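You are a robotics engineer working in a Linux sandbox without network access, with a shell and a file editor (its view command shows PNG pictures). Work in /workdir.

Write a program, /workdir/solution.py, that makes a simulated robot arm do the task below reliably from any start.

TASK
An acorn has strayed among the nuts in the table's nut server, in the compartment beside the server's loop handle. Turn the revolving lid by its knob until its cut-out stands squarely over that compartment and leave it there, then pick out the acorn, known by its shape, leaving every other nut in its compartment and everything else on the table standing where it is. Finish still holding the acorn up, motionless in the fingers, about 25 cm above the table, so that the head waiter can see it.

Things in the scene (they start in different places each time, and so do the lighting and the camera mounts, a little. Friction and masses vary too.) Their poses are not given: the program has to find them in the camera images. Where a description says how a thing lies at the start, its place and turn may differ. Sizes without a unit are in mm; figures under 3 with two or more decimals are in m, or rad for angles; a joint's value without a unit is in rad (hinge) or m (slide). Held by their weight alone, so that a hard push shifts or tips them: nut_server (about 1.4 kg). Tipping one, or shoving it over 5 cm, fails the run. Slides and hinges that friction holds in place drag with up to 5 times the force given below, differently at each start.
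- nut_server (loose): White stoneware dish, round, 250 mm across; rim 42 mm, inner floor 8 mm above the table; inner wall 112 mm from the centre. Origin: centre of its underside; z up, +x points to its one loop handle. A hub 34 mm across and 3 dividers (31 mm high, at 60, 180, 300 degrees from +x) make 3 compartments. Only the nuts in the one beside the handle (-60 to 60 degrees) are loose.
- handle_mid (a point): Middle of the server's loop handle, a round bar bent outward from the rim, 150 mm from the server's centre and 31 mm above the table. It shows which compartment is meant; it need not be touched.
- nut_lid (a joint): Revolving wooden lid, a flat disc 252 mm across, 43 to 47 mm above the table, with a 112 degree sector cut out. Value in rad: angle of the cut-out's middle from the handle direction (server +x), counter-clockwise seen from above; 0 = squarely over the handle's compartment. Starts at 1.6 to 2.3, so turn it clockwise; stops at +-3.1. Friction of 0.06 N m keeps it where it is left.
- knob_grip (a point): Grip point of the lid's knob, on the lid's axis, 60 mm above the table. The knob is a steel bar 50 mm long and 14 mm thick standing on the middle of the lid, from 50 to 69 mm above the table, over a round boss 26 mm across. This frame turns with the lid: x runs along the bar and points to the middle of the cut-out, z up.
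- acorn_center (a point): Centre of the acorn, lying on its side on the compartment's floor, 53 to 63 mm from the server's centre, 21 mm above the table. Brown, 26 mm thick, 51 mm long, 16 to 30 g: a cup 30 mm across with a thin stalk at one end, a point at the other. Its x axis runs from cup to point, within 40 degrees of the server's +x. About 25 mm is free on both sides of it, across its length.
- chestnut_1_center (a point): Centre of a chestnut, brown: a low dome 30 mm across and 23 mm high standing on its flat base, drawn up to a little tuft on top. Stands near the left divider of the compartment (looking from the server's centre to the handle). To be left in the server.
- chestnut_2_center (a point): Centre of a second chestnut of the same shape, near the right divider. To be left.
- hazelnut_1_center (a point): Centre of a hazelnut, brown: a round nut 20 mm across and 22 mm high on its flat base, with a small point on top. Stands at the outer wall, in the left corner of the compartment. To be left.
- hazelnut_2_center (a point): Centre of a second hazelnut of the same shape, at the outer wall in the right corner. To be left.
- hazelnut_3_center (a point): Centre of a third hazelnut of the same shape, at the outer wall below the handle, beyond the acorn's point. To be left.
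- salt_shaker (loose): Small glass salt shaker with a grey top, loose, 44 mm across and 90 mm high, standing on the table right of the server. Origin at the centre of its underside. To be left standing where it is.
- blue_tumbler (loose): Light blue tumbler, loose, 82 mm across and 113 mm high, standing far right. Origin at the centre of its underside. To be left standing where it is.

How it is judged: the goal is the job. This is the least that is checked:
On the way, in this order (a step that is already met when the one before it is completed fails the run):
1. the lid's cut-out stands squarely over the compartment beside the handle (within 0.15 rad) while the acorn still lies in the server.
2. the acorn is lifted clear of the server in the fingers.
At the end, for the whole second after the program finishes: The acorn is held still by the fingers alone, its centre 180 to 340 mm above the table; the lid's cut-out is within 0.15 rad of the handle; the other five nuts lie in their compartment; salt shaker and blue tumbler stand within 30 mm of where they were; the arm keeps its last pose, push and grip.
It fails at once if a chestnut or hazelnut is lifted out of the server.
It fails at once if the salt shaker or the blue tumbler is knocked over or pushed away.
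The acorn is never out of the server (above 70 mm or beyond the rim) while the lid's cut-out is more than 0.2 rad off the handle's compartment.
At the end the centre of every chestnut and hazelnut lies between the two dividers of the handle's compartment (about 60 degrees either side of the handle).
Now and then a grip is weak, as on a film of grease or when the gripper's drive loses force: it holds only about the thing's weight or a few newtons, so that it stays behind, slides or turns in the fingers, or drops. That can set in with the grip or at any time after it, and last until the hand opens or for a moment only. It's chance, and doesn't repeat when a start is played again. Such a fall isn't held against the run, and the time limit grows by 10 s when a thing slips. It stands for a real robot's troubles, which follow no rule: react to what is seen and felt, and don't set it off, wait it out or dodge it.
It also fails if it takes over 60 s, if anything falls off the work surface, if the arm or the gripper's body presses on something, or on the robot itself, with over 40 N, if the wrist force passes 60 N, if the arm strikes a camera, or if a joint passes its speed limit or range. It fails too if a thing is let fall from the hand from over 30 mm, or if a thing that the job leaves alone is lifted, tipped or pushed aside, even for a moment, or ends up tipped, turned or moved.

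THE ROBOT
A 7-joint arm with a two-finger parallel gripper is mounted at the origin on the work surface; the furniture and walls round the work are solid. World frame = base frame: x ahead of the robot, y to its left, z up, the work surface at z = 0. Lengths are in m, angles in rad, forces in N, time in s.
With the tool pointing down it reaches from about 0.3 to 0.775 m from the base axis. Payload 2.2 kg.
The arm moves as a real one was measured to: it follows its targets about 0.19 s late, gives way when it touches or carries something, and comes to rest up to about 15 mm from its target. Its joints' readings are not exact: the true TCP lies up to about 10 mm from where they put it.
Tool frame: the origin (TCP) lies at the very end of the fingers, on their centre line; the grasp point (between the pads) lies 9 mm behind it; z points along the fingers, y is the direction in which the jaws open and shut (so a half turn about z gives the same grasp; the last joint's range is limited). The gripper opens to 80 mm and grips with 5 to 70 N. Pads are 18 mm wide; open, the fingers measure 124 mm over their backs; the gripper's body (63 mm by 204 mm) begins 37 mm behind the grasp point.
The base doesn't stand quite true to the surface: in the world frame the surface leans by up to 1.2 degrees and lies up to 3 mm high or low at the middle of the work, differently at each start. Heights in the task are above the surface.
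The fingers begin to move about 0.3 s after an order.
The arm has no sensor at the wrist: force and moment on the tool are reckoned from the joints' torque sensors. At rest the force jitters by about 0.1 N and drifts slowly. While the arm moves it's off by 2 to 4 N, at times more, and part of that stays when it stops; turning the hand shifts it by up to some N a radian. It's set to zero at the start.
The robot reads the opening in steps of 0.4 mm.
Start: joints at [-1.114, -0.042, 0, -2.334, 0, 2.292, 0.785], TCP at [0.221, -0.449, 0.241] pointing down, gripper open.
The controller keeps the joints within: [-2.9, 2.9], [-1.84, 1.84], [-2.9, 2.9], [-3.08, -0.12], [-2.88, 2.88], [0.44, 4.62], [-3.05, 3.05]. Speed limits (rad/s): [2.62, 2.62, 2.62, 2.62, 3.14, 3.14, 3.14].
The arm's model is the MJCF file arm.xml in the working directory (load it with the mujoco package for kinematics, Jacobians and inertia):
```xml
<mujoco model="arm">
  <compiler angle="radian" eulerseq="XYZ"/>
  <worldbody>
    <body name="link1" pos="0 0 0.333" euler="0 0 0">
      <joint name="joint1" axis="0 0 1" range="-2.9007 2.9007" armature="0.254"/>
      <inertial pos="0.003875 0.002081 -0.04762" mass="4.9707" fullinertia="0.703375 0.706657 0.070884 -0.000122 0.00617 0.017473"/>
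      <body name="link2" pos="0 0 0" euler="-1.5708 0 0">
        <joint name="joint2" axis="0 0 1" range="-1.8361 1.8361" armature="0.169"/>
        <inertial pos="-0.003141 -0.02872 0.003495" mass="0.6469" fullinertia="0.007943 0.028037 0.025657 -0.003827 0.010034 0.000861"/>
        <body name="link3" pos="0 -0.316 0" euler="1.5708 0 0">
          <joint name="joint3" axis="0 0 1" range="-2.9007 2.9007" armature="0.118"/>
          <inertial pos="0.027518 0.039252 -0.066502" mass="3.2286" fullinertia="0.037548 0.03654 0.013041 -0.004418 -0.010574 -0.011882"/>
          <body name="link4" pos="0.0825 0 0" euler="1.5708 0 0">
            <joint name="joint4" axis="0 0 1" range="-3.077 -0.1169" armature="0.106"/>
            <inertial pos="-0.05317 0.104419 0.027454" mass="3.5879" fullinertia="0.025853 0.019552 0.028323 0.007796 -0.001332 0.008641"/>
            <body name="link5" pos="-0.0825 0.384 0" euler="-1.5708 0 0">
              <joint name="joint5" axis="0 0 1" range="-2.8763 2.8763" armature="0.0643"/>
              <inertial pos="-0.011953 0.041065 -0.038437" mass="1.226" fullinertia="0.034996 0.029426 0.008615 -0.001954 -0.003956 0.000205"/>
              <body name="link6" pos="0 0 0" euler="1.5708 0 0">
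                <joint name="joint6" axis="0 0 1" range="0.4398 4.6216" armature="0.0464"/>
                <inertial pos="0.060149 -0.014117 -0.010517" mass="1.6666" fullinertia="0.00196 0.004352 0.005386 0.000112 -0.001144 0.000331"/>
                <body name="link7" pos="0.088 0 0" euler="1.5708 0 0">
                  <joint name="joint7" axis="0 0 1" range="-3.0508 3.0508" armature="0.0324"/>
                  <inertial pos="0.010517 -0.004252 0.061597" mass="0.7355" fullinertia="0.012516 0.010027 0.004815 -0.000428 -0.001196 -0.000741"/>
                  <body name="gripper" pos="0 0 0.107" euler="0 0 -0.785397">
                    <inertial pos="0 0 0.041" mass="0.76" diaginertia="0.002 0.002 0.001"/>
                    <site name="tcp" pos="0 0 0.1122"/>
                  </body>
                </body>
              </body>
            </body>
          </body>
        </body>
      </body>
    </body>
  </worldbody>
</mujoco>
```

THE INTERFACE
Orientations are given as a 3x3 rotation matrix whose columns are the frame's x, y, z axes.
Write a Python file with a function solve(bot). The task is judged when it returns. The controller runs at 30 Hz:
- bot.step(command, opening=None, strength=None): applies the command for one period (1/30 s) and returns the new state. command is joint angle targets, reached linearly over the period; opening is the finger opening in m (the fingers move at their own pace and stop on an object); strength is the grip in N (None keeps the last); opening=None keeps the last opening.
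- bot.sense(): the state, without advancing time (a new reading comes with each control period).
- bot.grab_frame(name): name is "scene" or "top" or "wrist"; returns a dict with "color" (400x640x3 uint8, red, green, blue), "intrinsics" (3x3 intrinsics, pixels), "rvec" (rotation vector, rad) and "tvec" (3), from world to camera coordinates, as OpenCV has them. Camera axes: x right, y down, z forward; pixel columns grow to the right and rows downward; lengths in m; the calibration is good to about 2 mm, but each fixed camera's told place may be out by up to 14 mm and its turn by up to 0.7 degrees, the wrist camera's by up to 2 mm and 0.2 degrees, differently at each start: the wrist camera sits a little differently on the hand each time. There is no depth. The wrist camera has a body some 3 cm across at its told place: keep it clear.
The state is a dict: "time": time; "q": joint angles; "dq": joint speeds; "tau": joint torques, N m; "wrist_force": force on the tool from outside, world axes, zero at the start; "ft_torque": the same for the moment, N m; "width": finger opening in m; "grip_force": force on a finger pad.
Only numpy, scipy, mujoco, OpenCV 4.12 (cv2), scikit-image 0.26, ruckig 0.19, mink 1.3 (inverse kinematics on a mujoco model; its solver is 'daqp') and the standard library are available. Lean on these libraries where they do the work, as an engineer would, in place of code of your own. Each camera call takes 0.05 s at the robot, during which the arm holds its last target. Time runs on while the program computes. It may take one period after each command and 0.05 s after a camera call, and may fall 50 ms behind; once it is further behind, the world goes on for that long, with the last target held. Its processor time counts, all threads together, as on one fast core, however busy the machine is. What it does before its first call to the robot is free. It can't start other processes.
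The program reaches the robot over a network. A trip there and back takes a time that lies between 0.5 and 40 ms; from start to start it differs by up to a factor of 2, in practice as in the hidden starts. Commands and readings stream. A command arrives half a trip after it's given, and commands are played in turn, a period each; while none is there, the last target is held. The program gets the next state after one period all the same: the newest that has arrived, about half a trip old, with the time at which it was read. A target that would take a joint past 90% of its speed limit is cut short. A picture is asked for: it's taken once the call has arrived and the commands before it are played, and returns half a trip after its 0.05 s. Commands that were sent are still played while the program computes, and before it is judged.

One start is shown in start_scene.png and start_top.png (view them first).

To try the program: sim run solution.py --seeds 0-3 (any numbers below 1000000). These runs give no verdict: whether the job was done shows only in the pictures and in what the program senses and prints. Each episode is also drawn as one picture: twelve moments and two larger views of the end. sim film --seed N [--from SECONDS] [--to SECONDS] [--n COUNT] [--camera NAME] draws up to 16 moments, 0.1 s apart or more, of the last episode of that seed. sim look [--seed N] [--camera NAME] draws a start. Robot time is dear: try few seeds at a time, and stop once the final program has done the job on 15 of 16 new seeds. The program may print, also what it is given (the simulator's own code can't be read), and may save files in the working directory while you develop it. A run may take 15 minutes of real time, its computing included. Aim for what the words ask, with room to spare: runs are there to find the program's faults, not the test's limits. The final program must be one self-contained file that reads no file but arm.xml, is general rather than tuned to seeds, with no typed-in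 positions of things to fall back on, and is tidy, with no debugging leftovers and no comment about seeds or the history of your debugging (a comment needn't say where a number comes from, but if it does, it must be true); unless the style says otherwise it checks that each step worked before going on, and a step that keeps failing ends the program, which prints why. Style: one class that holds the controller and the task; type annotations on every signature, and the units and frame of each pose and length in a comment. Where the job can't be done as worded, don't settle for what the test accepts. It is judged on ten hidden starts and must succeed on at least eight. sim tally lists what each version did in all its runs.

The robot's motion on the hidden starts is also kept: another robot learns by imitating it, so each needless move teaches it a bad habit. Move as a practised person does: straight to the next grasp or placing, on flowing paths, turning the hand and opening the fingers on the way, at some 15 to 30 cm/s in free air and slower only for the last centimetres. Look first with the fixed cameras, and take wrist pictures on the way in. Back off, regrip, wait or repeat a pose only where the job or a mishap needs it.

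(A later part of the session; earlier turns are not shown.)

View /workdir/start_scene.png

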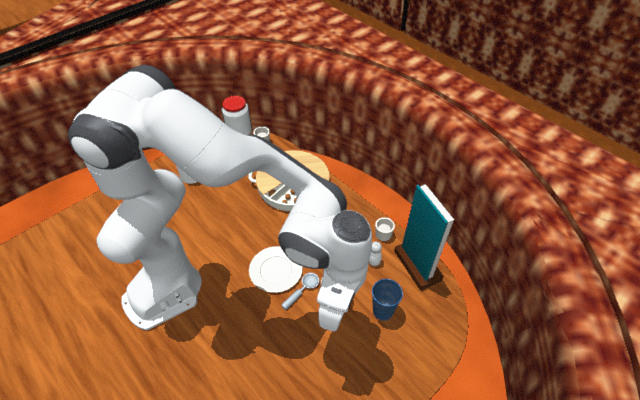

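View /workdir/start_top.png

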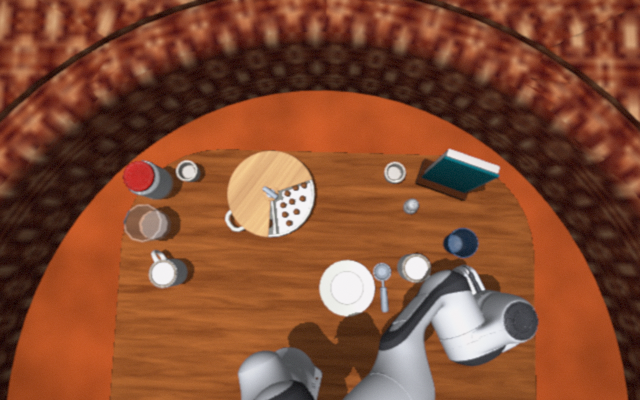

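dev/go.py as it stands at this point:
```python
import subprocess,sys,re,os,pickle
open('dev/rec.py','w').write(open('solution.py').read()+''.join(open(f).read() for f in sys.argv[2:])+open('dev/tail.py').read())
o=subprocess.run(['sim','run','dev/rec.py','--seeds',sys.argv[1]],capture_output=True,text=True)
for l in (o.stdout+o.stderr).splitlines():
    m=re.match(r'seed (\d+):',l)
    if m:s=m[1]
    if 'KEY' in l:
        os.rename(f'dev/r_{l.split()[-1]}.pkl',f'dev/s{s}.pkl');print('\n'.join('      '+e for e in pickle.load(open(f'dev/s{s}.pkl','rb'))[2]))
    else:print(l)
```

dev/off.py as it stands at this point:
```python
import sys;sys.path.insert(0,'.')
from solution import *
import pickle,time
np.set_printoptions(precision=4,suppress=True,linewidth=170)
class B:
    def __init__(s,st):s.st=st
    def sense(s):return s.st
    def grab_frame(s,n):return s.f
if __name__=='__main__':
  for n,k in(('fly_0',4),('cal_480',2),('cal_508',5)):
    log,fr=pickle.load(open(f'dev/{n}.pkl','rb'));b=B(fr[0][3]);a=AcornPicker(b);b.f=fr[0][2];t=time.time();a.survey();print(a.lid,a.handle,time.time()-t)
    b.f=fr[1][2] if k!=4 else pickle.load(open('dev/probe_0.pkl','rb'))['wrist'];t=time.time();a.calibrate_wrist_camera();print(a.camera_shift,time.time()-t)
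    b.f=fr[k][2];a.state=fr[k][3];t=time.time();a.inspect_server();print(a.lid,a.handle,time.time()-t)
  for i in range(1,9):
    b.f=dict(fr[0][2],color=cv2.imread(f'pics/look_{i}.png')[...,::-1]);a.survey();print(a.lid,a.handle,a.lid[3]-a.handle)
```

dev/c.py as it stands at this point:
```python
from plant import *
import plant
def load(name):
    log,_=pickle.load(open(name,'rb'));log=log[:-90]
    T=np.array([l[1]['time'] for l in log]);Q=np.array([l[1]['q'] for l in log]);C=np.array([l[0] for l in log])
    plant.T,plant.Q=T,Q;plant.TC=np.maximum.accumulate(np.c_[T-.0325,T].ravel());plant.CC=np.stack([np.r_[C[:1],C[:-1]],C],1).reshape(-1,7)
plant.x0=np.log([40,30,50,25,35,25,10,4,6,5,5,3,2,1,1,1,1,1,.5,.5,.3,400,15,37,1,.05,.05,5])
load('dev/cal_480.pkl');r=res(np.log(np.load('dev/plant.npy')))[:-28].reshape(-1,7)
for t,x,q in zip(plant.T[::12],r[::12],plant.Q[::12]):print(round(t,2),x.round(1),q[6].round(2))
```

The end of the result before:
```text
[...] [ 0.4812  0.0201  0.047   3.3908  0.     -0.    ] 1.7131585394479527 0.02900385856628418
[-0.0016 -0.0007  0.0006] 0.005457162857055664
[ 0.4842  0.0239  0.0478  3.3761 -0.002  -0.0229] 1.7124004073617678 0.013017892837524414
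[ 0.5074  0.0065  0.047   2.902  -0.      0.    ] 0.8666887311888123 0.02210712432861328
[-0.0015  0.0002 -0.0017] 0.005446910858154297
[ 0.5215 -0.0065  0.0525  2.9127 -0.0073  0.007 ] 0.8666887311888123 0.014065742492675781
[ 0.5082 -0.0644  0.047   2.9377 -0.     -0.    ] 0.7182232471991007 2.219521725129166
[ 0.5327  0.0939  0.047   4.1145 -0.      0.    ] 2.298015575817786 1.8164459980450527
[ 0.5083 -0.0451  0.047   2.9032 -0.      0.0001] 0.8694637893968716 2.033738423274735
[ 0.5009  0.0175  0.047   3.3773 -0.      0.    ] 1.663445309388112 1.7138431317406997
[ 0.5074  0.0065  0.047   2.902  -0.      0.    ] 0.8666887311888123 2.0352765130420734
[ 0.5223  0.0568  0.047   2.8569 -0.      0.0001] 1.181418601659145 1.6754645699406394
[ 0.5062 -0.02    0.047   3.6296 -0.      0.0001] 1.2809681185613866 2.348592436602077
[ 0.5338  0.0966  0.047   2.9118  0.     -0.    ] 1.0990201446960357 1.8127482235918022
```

```bash
cd /workdir; python dev/go.py 0,1,6; cat > dev/show.py <<'E'
import sys,pickle,cv2,numpy as np
rows=[]
for s in sys.argv[1].split(','):
    fr=pickle.load(open(f'dev/s{s}.pkl','rb'))[1];rows.append(np.vstack([fr[int(i)][2]['color'][...,::-1] for i in sys.argv[2].split(',')]))
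cv2.imwrite('m.png',np.hstack(rows))
E
python dev/show.py 0,1,6 2,3,4,6,7
```

View /workdir/m.png

```text
seed 0: ran (13.37 s)
  peaks (forces smoothed over 0.04 s; joint_speed as a share of its limit): {'wrist_N': 6.8, 'joint_speed': 0.41}
  printed:
      0.00 fit_lid True [ 0.5139 -0.0454  0.047   2.9428  0.     -0.    ] cpu=0.012
      0.00 find_handle 0.766647957905298 2.9428266739827924 cpu=0.000
      0.00 survey None  cpu=0.034
      0.00 calibrate_wrist_camera None [-2.2731 -1.8427 -0.2347] cpu=0.010
      2.71 fit_lid True [ 0.5072 -0.0547  0.0533  2.9428 -0.0026  0.0042] cpu=0.006
      2.71 find_handle 0.7799018582511588 2.9427718691739937 cpu=0.004
      3.60 fit_lid True [ 0.5078 -0.054   0.0539  2.9451 -0.0021  0.0047] cpu=0.008
      4.46 lower_onto True  cpu=0.034
      5.19 grip 0.013649999999999999 [ 0.1622  0.5988 -0.1744] cpu=0.033
      7.99 release None  cpu=0.023
      9.39 fit_lid True [ 0.5073 -0.0553  0.0545  0.7843  0.0058 -0.0144] cpu=0.008
      10.22 fit_lid True [ 0.5078 -0.0548  0.0548  0.7878  0.0059 -0.0137] cpu=0.013
      12.01 fit_lid True [ 0.5063 -0.0559  0.0535  0.7811  0.0104 -0.0123] cpu=0.012
      12.01 find_handle None 0.7810622648263048 cpu=0.000
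seed 1: ran (12.95 s)
  peaks (forces smoothed over 0.04 s; joint_speed as a share of its limit): {'wrist_N': 4.72, 'joint_speed': 0.47}
  printed:
      0.00 fit_lid True [ 0.4909  0.1065  0.047   4.1232 -0.      0.    ] cpu=0.008
      0.00 find_handle 2.311016426717291 4.123242475485869 cpu=0.004
      0.00 survey None  cpu=0.046
      0.00 calibrate_wrist_camera None [-0.0142 -1.4688 -0.239 ] cpu=0.012
      2.58 fit_lid True [ 0.5057  0.0837  0.0496  4.1318 -0.0105  0.0177] cpu=0.008
      2.58 find_handle 2.318277384038124 4.131838204606208 cpu=0.000
      3.47 fit_lid True [ 0.505   0.0842  0.0499  4.1324 -0.0114  0.0097] cpu=0.004
      4.33 lower_onto True  cpu=0.038
      5.07 grip 0.013649999999999999 [-0.2823  0.2009 -0.2911] cpu=0.033
      7.57 release None  cpu=0.024
      8.97 fit_lid True [ 0.5055  0.0852  0.0501  2.3273 -0.0011  0.0105] cpu=0.012
      9.80 fit_lid True [ 0.5051  0.0857  0.0499  2.3293 -0.0012  0.0105] cpu=0.008
      11.58 fit_lid True [ 0.5059  0.0817  0.0495  2.3224 -0.0101  0.0066] cpu=0.012
      11.58 find_handle 2.315485241168738 2.322400336106461 cpu=0.000
seed 6: ran (14.14 s)
  peaks (forces smoothed over 0.04 s; joint_speed as a share of its limit): {'wrist_N': 3.46, 'joint_speed': 0.43}
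  printed:
      0.00 fit_lid True [ 0.4817 -0.0259  0.047   3.6713  0.      0.    ] cpu=0.008
      0.00 find_handle 1.3742592366008393 3.671298717519216 cpu=0.004
      0.00 survey None  cpu=0.051
      0.00 calibrate_wrist_camera None [-2.1717 -1.0837  0.9472] cpu=0.009
      3.11 fit_lid False [ 0.4847 -0.0259  0.047   3.6826  0.      0.    ] cpu=0.008
      3.37 fit_lid True [ 0.485  -0.0287  0.053   3.6604 -0.0105  0.01  ] cpu=0.011
      3.37 find_handle None 3.6604227220322576 cpu=0.000
      4.27 fit_lid True [ 0.4849 -0.0274  0.0534  3.6621 -0.0139  0.0117] cpu=0.008
      5.12 lower_onto True  cpu=0.036
      5.86 grip 0.013649999999999999 [-0.0753  0.1772 -0.2862] cpu=0.039
      8.76 release None  cpu=0.023
      10.16 fit_lid True [ 0.4857 -0.0286  0.0539  1.3764  0.004   0.006 ] cpu=0.012
      10.99 fit_lid True [ 0.4861 -0.028   0.0541  1.379   0.004   0.0063] cpu=0.008
      12.78 fit_lid True [ 0.4845 -0.0317  0.0534  1.3548  0.015  -0.0002] cpu=0.008
      12.78 find_handle None 1.3548474214507942 cpu=0.004
seed 0 drawn, picture: /workdir/pics/film_9_0.png
seed 1 drawn, picture: /workdir/pics/film_9_1.png
seed 6 drawn, picture: /workdir/pics/film_9_6.png
3 run
```

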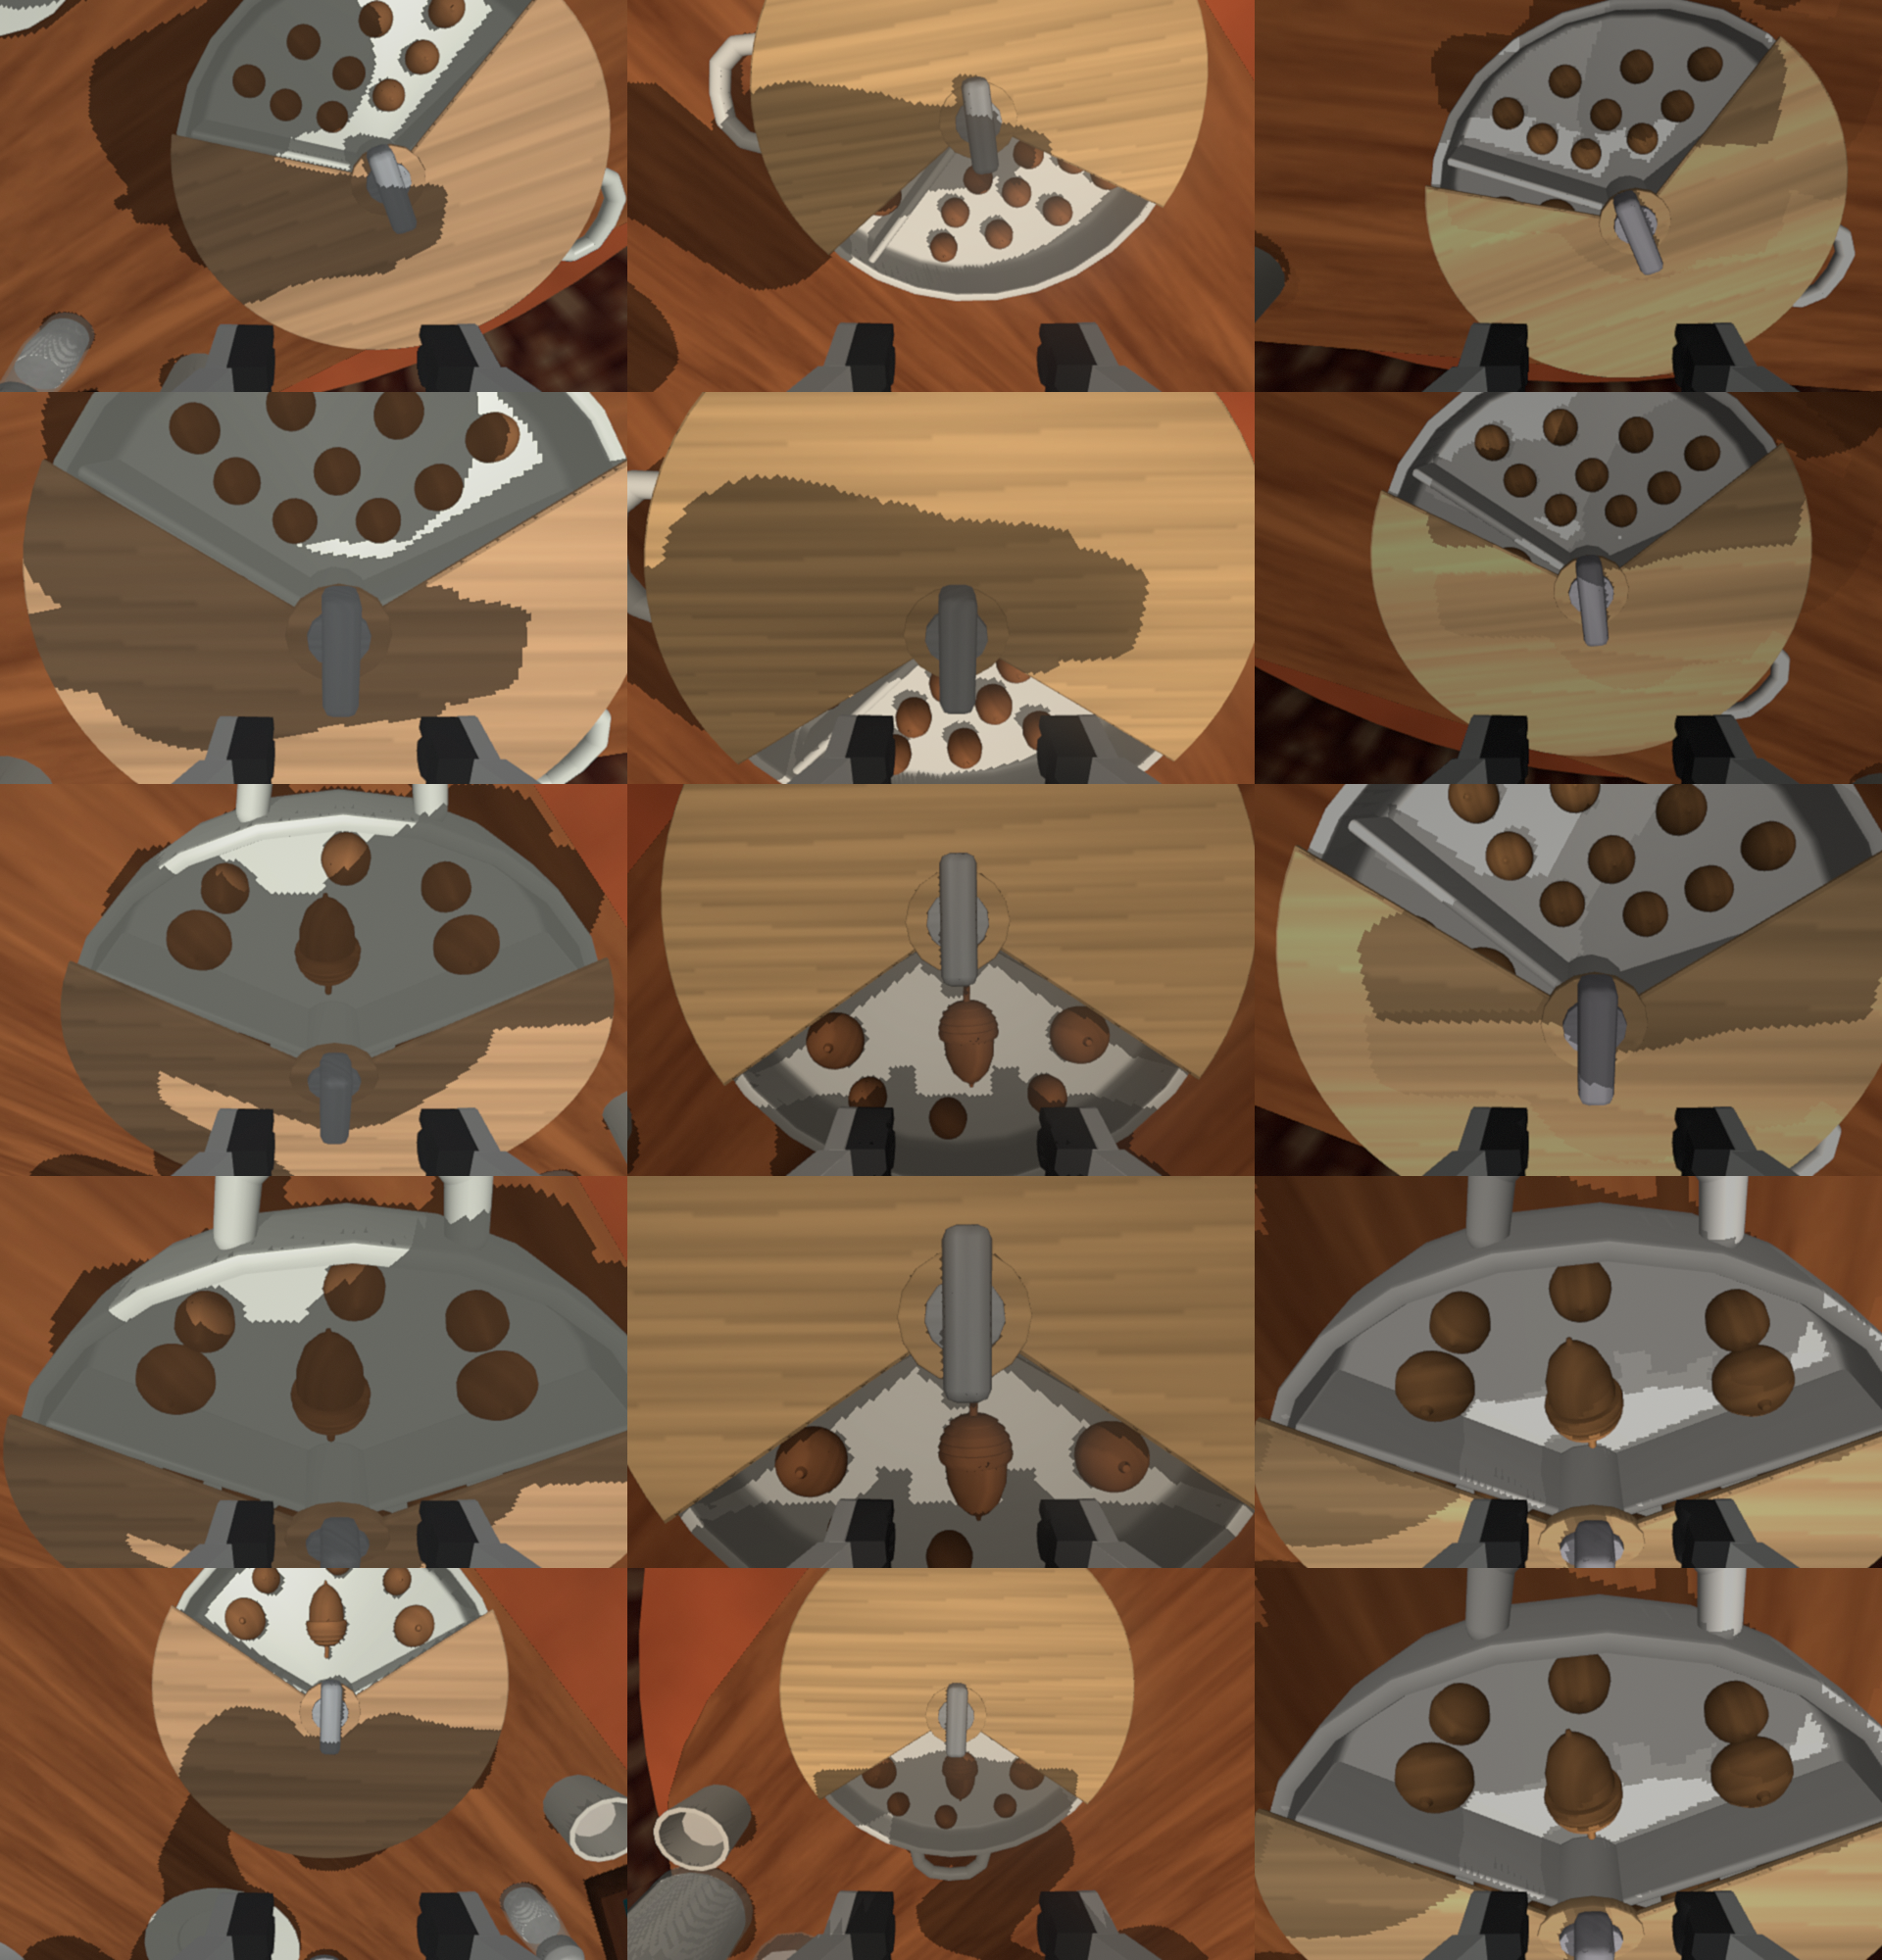

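```bash
cd /workdir; cat >> dev/off.py <<'E'
def load(s,k):
    fr=pickle.load(open(f'dev/s{s}.pkl','rb'))[1];n,at,f=fr[k];b=B(at['state']);a=AcornPicker(b);a.__dict__.update(at);b.f=f;return a,a.look(n)
E
cat > dev/c.py <<'E'
from off import *
O=[]
for s,k in((1,4),(1,6),(0,7)):
    a,v=load(s,k);a.fit_lid(v,(20,10,6),.001,.002)
    g=np.mgrid[-.03:.03:.0001,.02:.095:.0001];off=g[1][...,None]*a.direction(a.handle)+g[0][...,None]*a.direction(a.handle+np.pi/2)
    I=a.sample(v['rgb'],a.project(v,a.server_point(off,.022)));m=(a.whiteness(I)<.3).astype('u1');D=cv2.distanceTransform(m,cv2.DIST_L2,5)[150:450]
    print([(x//10+20,round(m[100:500,x].sum()/20,1).item(),round(float(D[:,x].max()/10),1)) for x in range(0,750,20)])
    I=I*1.6;I[:,::100]=255;O.append(I[100:500])
a,v=load(6,2);a.lid[:2]=a.find_disc(v,a.lid[:2],.05);I=v['rgb'].copy()
for p in a.lid_edges(v,a.lid,20)[1]:cv2.circle(I,tuple(p.round().astype(int)),1,(0,255,0),-1)
O.append(cv2.resize(I,(750,400)));print(a.fit_lid(v,(20,10,6),.01,.01),a.fit_lid(v,(20,20,10,6),.01,.01),a.lid)
cv2.imwrite('m.png',np.vstack([np.hstack(O[:2]),np.hstack(O[2:])])[...,::-1].clip(0,255).astype('u1'))
log=pickle.load(open('dev/s0.pkl','rb'))[0]
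for c,s,p,l in log[::5]:
    a.state=s;t=a.tool()[0];a.state=dict(q=s['q']+l[:7]);print('%.2f'%s['time'],p,((a.tool()[0]-t)*1e3).round(1),s['wrist_force'].round(1),s['ft_torque'][2].round(2),round(s['width'],4),round(s['grip_force'],1))
E
python dev/c.py
```

View /workdir/m.png

```text
[(20, 5.2, 2.1), (22, 2.3, 1.1), (24, 0.0, 0.0), (26, 0.0, 0.0), (28, 0.0, 0.0), (30, 0.0, 0.0), (32, 1.2, 0.6), (34, 1.2, 1.3), (36, 1.4, 1.3), (38, 1.4, 1.4), (40, 6.9, 2.3), (42, 9.3, 3.9), (44, 11.4, 5.8), (46, 12.1, 7.7), (48, 13.3, 9.7), (50, 13.8, 11.7), (52, 14.3, 13.2), (54, 14.3, 13.0), (56, 14.2, 12.6), (58, 13.0, 12.3), (60, 12.0, 12.0), (62, 11.8, 11.9), (64, 11.8, 11.5), (66, 11.6, 10.8), (68, 11.0, 10.1), (70, 10.2, 9.2), (72, 9.4, 7.8), (74, 8.6, 6.3), (76, 7.2, 4.5), (78, 5.1, 2.8), (80, 2.1, 1.4), (82, 0.8, 0.6), (84, 0.0, 0.0), (86, 0.0, 0.0), (88, 1.2, 0.2), (90, 5.4, 2.2), (92, 7.0, 4.2), (94, 8.3, 6.1)]
[(20, 6.0, 2.6), (22, 2.9, 1.5), (24, 0.0, 0.0), (26, 0.0, 0.0), (28, 0.0, 0.0), (30, 0.0, 0.0), (32, 0.0, 0.0), (34, 1.3, 0.3), (36, 1.4, 1.4), (38, 2.4, 1.6), (40, 7.8, 2.8), (42, 9.6, 4.5), (44, 11.8, 6.4), (46, 12.6, 8.4), (48, 13.6, 10.4), (50, 14.1, 12.3), (52, 14.4, 13.6), (54, 14.4, 13.3), (56, 14.3, 12.9), (58, 13.4, 12.5), (60, 12.2, 12.2), (62, 12.1, 12.1), (64, 12.0, 11.7), (66, 11.8, 11.0), (68, 11.2, 10.3), (70, 10.4, 9.5), (72, 9.7, 8.2), (74, 8.8, 6.6), (76, 7.8, 4.6), (78, 5.6, 2.8), (80, 2.8, 1.4), (82, 0.8, 0.6), (84, 0.0, 0.0), (86, 0.0, 0.0), (88, 4.4, 1.3), (90, 6.5, 3.3), (92, 7.7, 5.3), (94, 8.6, 7.2)]
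[(20, 0.0, 0.0), (22, 0.0, 0.0), (24, 0.0, 0.0), (26, 0.0, 0.0), (28, 0.0, 0.0), (30, 0.0, 0.0), (32, 0.0, 0.0), (34, 0.0, 0.0), (36, 1.4, 1.0), (38, 1.4, 1.4), (40, 1.4, 1.4), (42, 1.4, 1.4), (44, 2.5, 1.7), (46, 8.2, 3.0), (48, 9.8, 4.6), (50, 11.6, 6.5), (52, 12.9, 8.4), (54, 13.4, 10.4), (56, 13.8, 12.4), (58, 14.2, 12.7), (60, 14.3, 12.3), (62, 12.2, 12.0), (64, 12.0, 11.9), (66, 11.8, 11.9), (68, 11.8, 11.4), (70, 11.6, 10.9), (72, 11.0, 10.2), (74, 10.2, 9.3), (76, 9.6, 8.0), (78, 8.6, 6.5), (80, 7.3, 4.9), (82, 5.4, 3.3), (84, 2.9, 1.7), (86, 0.8, 0.8), (88, 0.0, 0.0), (90, 0.0, 0.0), (92, 3.2, 0.8), (94, 6.4, 2.8)]
True True [ 0.4847 -0.0282  0.0528  3.6629 -0.0137  0.0128]
0.14 [ 0.22   -0.4476  0.2399 -1.1139  0.    ] [0. 0. 0.] [0.1 0.  0. ] -0.0 0.0803 0.0
0.31 [ 0.2217 -0.4452  0.2395 -1.09    0.    ] [ 0.1 -0.1  0.2] [-1.1 -1.6 -0.2] -0.07 0.0803 0.0
0.47 [ 0.2296 -0.4345  0.2379 -0.9814  0.    ] [0.  0.  0.2] [-1.2 -0.9 -1.7] -0.02 0.0776 0.0
0.64 [ 0.2445 -0.4141  0.2349 -0.776   0.    ] [-0.6 -0.1 -0.1] [-3.  -1.1  0.3] 0.0 0.0624 0.0
0.81 [ 0.2643 -0.3869  0.2308 -0.5021  0.    ] [-0.8 -0.  -0.4] [-4.8 -2.   0. ] 0.07 0.0456 0.0
0.97 [ 0.2848 -0.3589  0.2267 -0.2188  0.    ] [-0.8 -0.2 -0.4] [-6.5 -1.3  0.2] 0.22 0.041 0.0
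1.14 [ 0.3054 -0.3308  0.2225  0.0645  0.    ] [-0.1  0.  -0.2] [-8.1 -3.4 -0.6] 0.32 0.041 0.0
1.31 [ 0.3259 -0.3027  0.2183  0.3479  0.    ] [0.2 0.1 0.1] [-10.   -4.2  -0.8] 0.48 0.041 0.0
1.48 [ 0.3464 -0.2746  0.2141  0.6312  0.    ] [0.3 0.1 0.2] [-10.8  -6.7  -0.9] 0.6 0.041 0.0
1.64 [ 0.367  -0.2465  0.2099  0.9145  0.    ] [ 0.5 -0.1  0.5] [-8.7 -8.9 -0.2] 0.6 0.041 0.0
1.81 [ 0.3875 -0.2184  0.2058  1.1979  0.    ] [ 0.6 -0.   0.7] [ -9.4 -11.3  -0.4] 0.73 0.041 0.0
1.98 [ 0.408  -0.1903  0.2016  1.4812  0.    ] [0.5 0.1 0.2] [ -8.  -12.6  -0.2] 0.75 0.041 0.0
2.14 [ 0.4285 -0.1622  0.1974  1.7645  0.    ] [ 0.4  0.1 -0. ] [ -6.9 -13.9  -1.2] 0.76 0.041 0.0
2.31 [ 0.4491 -0.1342  0.1932  2.0479  0.    ] [0.6 0.1 0.1] [ -3.6 -15.7  -0. ] 0.79 0.041 0.0
2.48 [ 0.4696 -0.1061  0.189   2.3312  0.    ] [0.6 0.1 0.2] [ -3.  -16.2  -1.1] 0.73 0.041 0.0
2.64 [ 0.4894 -0.0789  0.185   2.605   0.    ] [0.7 0.1 0.2] [ -0.1 -15.3  -0. ] 0.65 0.041 0.0
2.87 [ 0.5038 -0.0591  0.1815  2.8104  0.    ] [-3.3 -3.5 -0.2] [  1.6 -14.5  -0.5] 0.5 0.041 0.0
3.03 [ 0.5072 -0.0532  0.171   2.9189  0.    ] [-1.7 -1.2  0.3] [  3.8 -12.7   0.2] 0.5 0.041 0.0
3.20 [ 0.5073 -0.0535  0.1484  2.9427  0.    ] [ 0.5  1.4 -0.6] [  2.5 -12.8   0.9] 0.42 0.041 0.0
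3.37 [ 0.5073 -0.054   0.1244  2.9428  0.    ] [1.5 0.8 0. ] [  2.7 -14.    0.1] 0.44 0.041 0.0
3.53 [ 0.5074 -0.0545  0.1087  2.9428  0.    ] [0.9 0.4 0.5] [  2.7 -11.7  -0.8] 0.4 0.041 0.0
3.76 [ 0.5075 -0.0545  0.097   2.943   0.    ] [0.4 0.  1.3] [  3.  -12.4   0.2] 0.42 0.041 0.0
3.92 [ 0.5075 -0.0543  0.0854  2.9436  0.    ] [0.1 0.2 0.1] [  1.9 -12.    0.8] 0.37 0.041 0.0
4.09 [ 0.5076 -0.0542  0.0737  2.9441  0.    ] [ 0.2  0.3 -1.5] [  3.1 -12.    0.4] 0.41 0.041 0.0
4.26 [ 0.5077 -0.0541  0.0633  2.9446  0.    ] [ 0.3  0.4 -1.1] [  4.3 -13.7  -0. ] 0.5 0.041 0.0
4.42 [ 0.5078 -0.054   0.0609  2.9451  0.    ] [ 0.1  0.5 -0. ] [  2.9 -12.3  -0.7] 0.41 0.041 0.0
4.59 [ 0.5078 -0.054   0.0609  2.9451  0.    ] [-0.   0.3  0.2] [  3.  -13.2   0.8] 0.44 0.041 0.0
4.76 [ 0.5078 -0.054   0.0609  2.9451  0.    ] [-0.   0.3  0.2] [  2.9 -13.1   0.7] 0.43 0.041 0.0
4.92 [ 0.5078 -0.054   0.0609  2.9451  0.    ] [-0.   0.3  0.2] [  2.8 -13.    0.6] 0.42 0.0292 0.0
5.09 [ 0.5078 -0.054   0.0609  2.9451  0.    ] [-0.   0.3  0.2] [  3.2 -17.   -1.6] 0.59 0.0136 50.0
5.26 [ 0.5078 -0.054   0.0609  2.9442  0.    ] [-0.2 -0.6  0.2] [  2.6 -14.6  -0.9] 0.43 0.0136 50.0
5.42 [ 0.5078 -0.054   0.0609  2.9071  0.    ] [-0.2 -0.6  0.2] [  2.7 -15.4  -0.9] 0.56 0.0136 50.0
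5.59 [ 0.5078 -0.054   0.0609  2.7797  0.    ] [-0.2 -0.6  0.2] [  1.6 -15.4  -0.8] 0.6 0.0136 50.0
5.76 [ 0.5078 -0.054   0.0609  2.5874  0.    ] [-0.1 -0.4  0.2] [ -0.7 -14.5  -0.4] 0.61 0.0136 50.0
5.92 [ 0.5078 -0.054   0.0609  2.3874  0.    ] [-0.1 -0.2  0.2] [ -4.2 -16.2   2.9] 0.76 0.0136 50.0
6.09 [ 0.5078 -0.054   0.0609  2.1874  0.    ] [ 0.  -0.1  0.2] [ -5.8 -16.    1.8] 0.79 0.0136 50.0
6.26 [ 0.5078 -0.054   0.0609  1.9874  0.    ] [0.2 0.  0.2] [ -7.6 -16.3   2.6] 0.85 0.0136 50.0
6.42 [ 0.5078 -0.054   0.0609  1.7874  0.    ] [0.3 0.1 0.2] [-10.1 -15.4   4.1] 0.84 0.0136 50.0
6.59 [ 0.5078 -0.054   0.0609  1.5874  0.    ] [0.5 0.2 0.2] [-10.8 -15.4   3.8] 0.89 0.0136 50.1
6.76 [ 0.5078 -0.054   0.0609  1.3874  0.    ] [0.7 0.2 0.2] [-13.6 -14.    3. ] 0.89 0.0136 50.1
6.92 [ 0.5078 -0.054   0.0609  1.1874  0.    ] [0.9 0.2 0.2] [-13.3 -12.6   3.2] 0.85 0.0136 50.0
7.09 [ 0.5078 -0.054   0.0609  0.9901  0.    ] [1.1 0.2 0.2] [-14.8  -9.8   3.5] 0.83 0.0136 50.0
7.26 [ 0.5078 -0.054   0.0609  0.8407  0.    ] [1.3 0.2 0.2] [-14.3  -7.8   2.8] 0.75 0.0136 50.0
7.42 [ 0.5078 -0.054   0.0609  0.7837  0.    ] [1.4 0.1 0.2] [-14.6  -7.5   2.3] 0.71 0.0136 50.0
7.59 [ 0.5078 -0.054   0.0609  0.7799  0.    ] [1.4 0.  0.2] [-13.5  -6.4   3.1] 0.64 0.0136 50.0
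7.76 [ 0.5078 -0.054   0.0609  0.7799  0.    ] [1.4 0.  0.2] [-13.3  -6.3   3. ] 0.65 0.0136 50.0
7.92 [ 0.5078 -0.054   0.0609  0.7799  0.    ] [1.4 0.  0.2] [-7.6 -7.9 -0.9] 0.54 0.0164 0.0
8.09 [ 0.5078 -0.054   0.0614  0.7799  0.    ] [ 0.7  0.1 -0.3] [-8.6 -7.4 -0.5] 0.56 0.032 0.0
8.26 [ 0.5079 -0.0539  0.0698  0.7799  0.    ] [-1.1  0.3 -0.8] [-10.1  -8.2  -1.9] 0.64 0.0406 0.0
8.43 [ 0.5079 -0.0539  0.0861  0.7799  0.0001] [-2.9  0.5 -0.3] [-9.3 -8.3 -1.9] 0.6 0.041 0.0
8.59 [ 0.5117 -0.0501  0.0988  0.7799  0.0133] [-2.7  0.3 -0.9] [-10.   -9.3  -2.3] 0.61 0.041 0.0
8.76 [ 0.5214 -0.0406  0.1038  0.7799  0.0736] [-0.2 -2.1 -1.3] [-9.5 -9.7 -1.4] 0.66 0.041 0.0
8.93 [ 0.5313 -0.0308  0.1079  0.7799  0.1663] [ 1.3 -3.3 -0.3] [-10.1  -8.9   0.3] 0.65 0.041 0.0
9.09 [ 0.5413 -0.021   0.1121  0.7799  0.2462] [ 1.4 -2.   0.1] [-10.3  -8.3   0.2] 0.63 0.041 0.0
9.26 [ 0.5487 -0.0137  0.116   0.7799  0.2779] [ 0.6 -0.5  0.5] [-10.   -8.2   1.9] 0.63 0.041 0.0
9.49 [ 0.5493 -0.0131  0.1166  0.7799  0.28  ] [-0.8  0.2  0.2] [-10.3  -8.8  -0.7] 0.63 0.041 0.0
9.66 [ 0.5492 -0.0132  0.1127  0.7799  0.28  ] [-0.9  0.6 -0.2] [-10.4  -9.6   1. ] 0.68 0.041 0.0
9.82 [ 0.5487 -0.0138  0.098   0.7799  0.28  ] [ 1.   0.8 -0.2] [-9.1 -8.1  3.3] 0.56 0.041 0.0
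9.99 [ 0.5483 -0.0144  0.0829  0.7799  0.28  ] [1.1 0.8 0.7] [-10.4  -8.4   1.6] 0.61 0.041 0.0
10.16 [ 0.5482 -0.0146  0.0784  0.7799  0.28  ] [0.8 0.6 0.7] [-8.7 -7.8  2.2] 0.55 0.041 0.0
10.38 [ 0.5482 -0.0146  0.0784  0.7799  0.28  ] [ 0.3  0.4 -0.2] [-9.2 -8.9  2.3] 0.62 0.041 0.0
10.55 [ 0.5482 -0.0146  0.0784  0.7799  0.28  ] [ 0.3  0.4 -0.2] [-9.3 -8.4  2.1] 0.59 0.041 0.0
10.78 [ 0.5481 -0.0146  0.0785  0.7799  0.2798] [ 0.3  0.4 -0.2] [-9.2 -8.4  2.5] 0.6 0.041 0.0
10.94 [ 0.5466 -0.0161  0.0847  0.7802  0.2695] [-0.3  0.3  0. ] [-9.7 -7.7 -0.2] 0.57 0.041 0.0
11.11 [ 0.5411 -0.0214  0.1064  0.7812  0.2337] [-3.2  1.5  0.6] [-9.3 -8.1 -1.9] 0.58 0.041 0.0
11.28 [ 0.5318 -0.0304  0.143   0.7829  0.1731] [-3.8  2.5  0. ] [-9.8 -8.1 -2.4] 0.58 0.041 0.0
11.44 [ 0.5212 -0.0405  0.1845  0.7849  0.1045] [-3.4  2.7 -2.4] [-9.7 -8.4 -0.8] 0.58 0.041 0.0
11.61 [ 0.512  -0.0493  0.2208  0.7866  0.0446] [-2.   2.  -3.6] [-9.8 -7.8 -0.6] 0.56 0.041 0.0
11.78 [ 0.5067 -0.0545  0.2419  0.7875  0.0097] [ 0.6  1.2 -1.8] [-8.9 -7.8 -1.2] 0.54 0.041 0.0
11.94 [ 0.5052 -0.0559  0.2476  0.7878  0.0002] [1.6 0.3 0.6] [-8.7 -7.9 -1.2] 0.55 0.041 0.0
```

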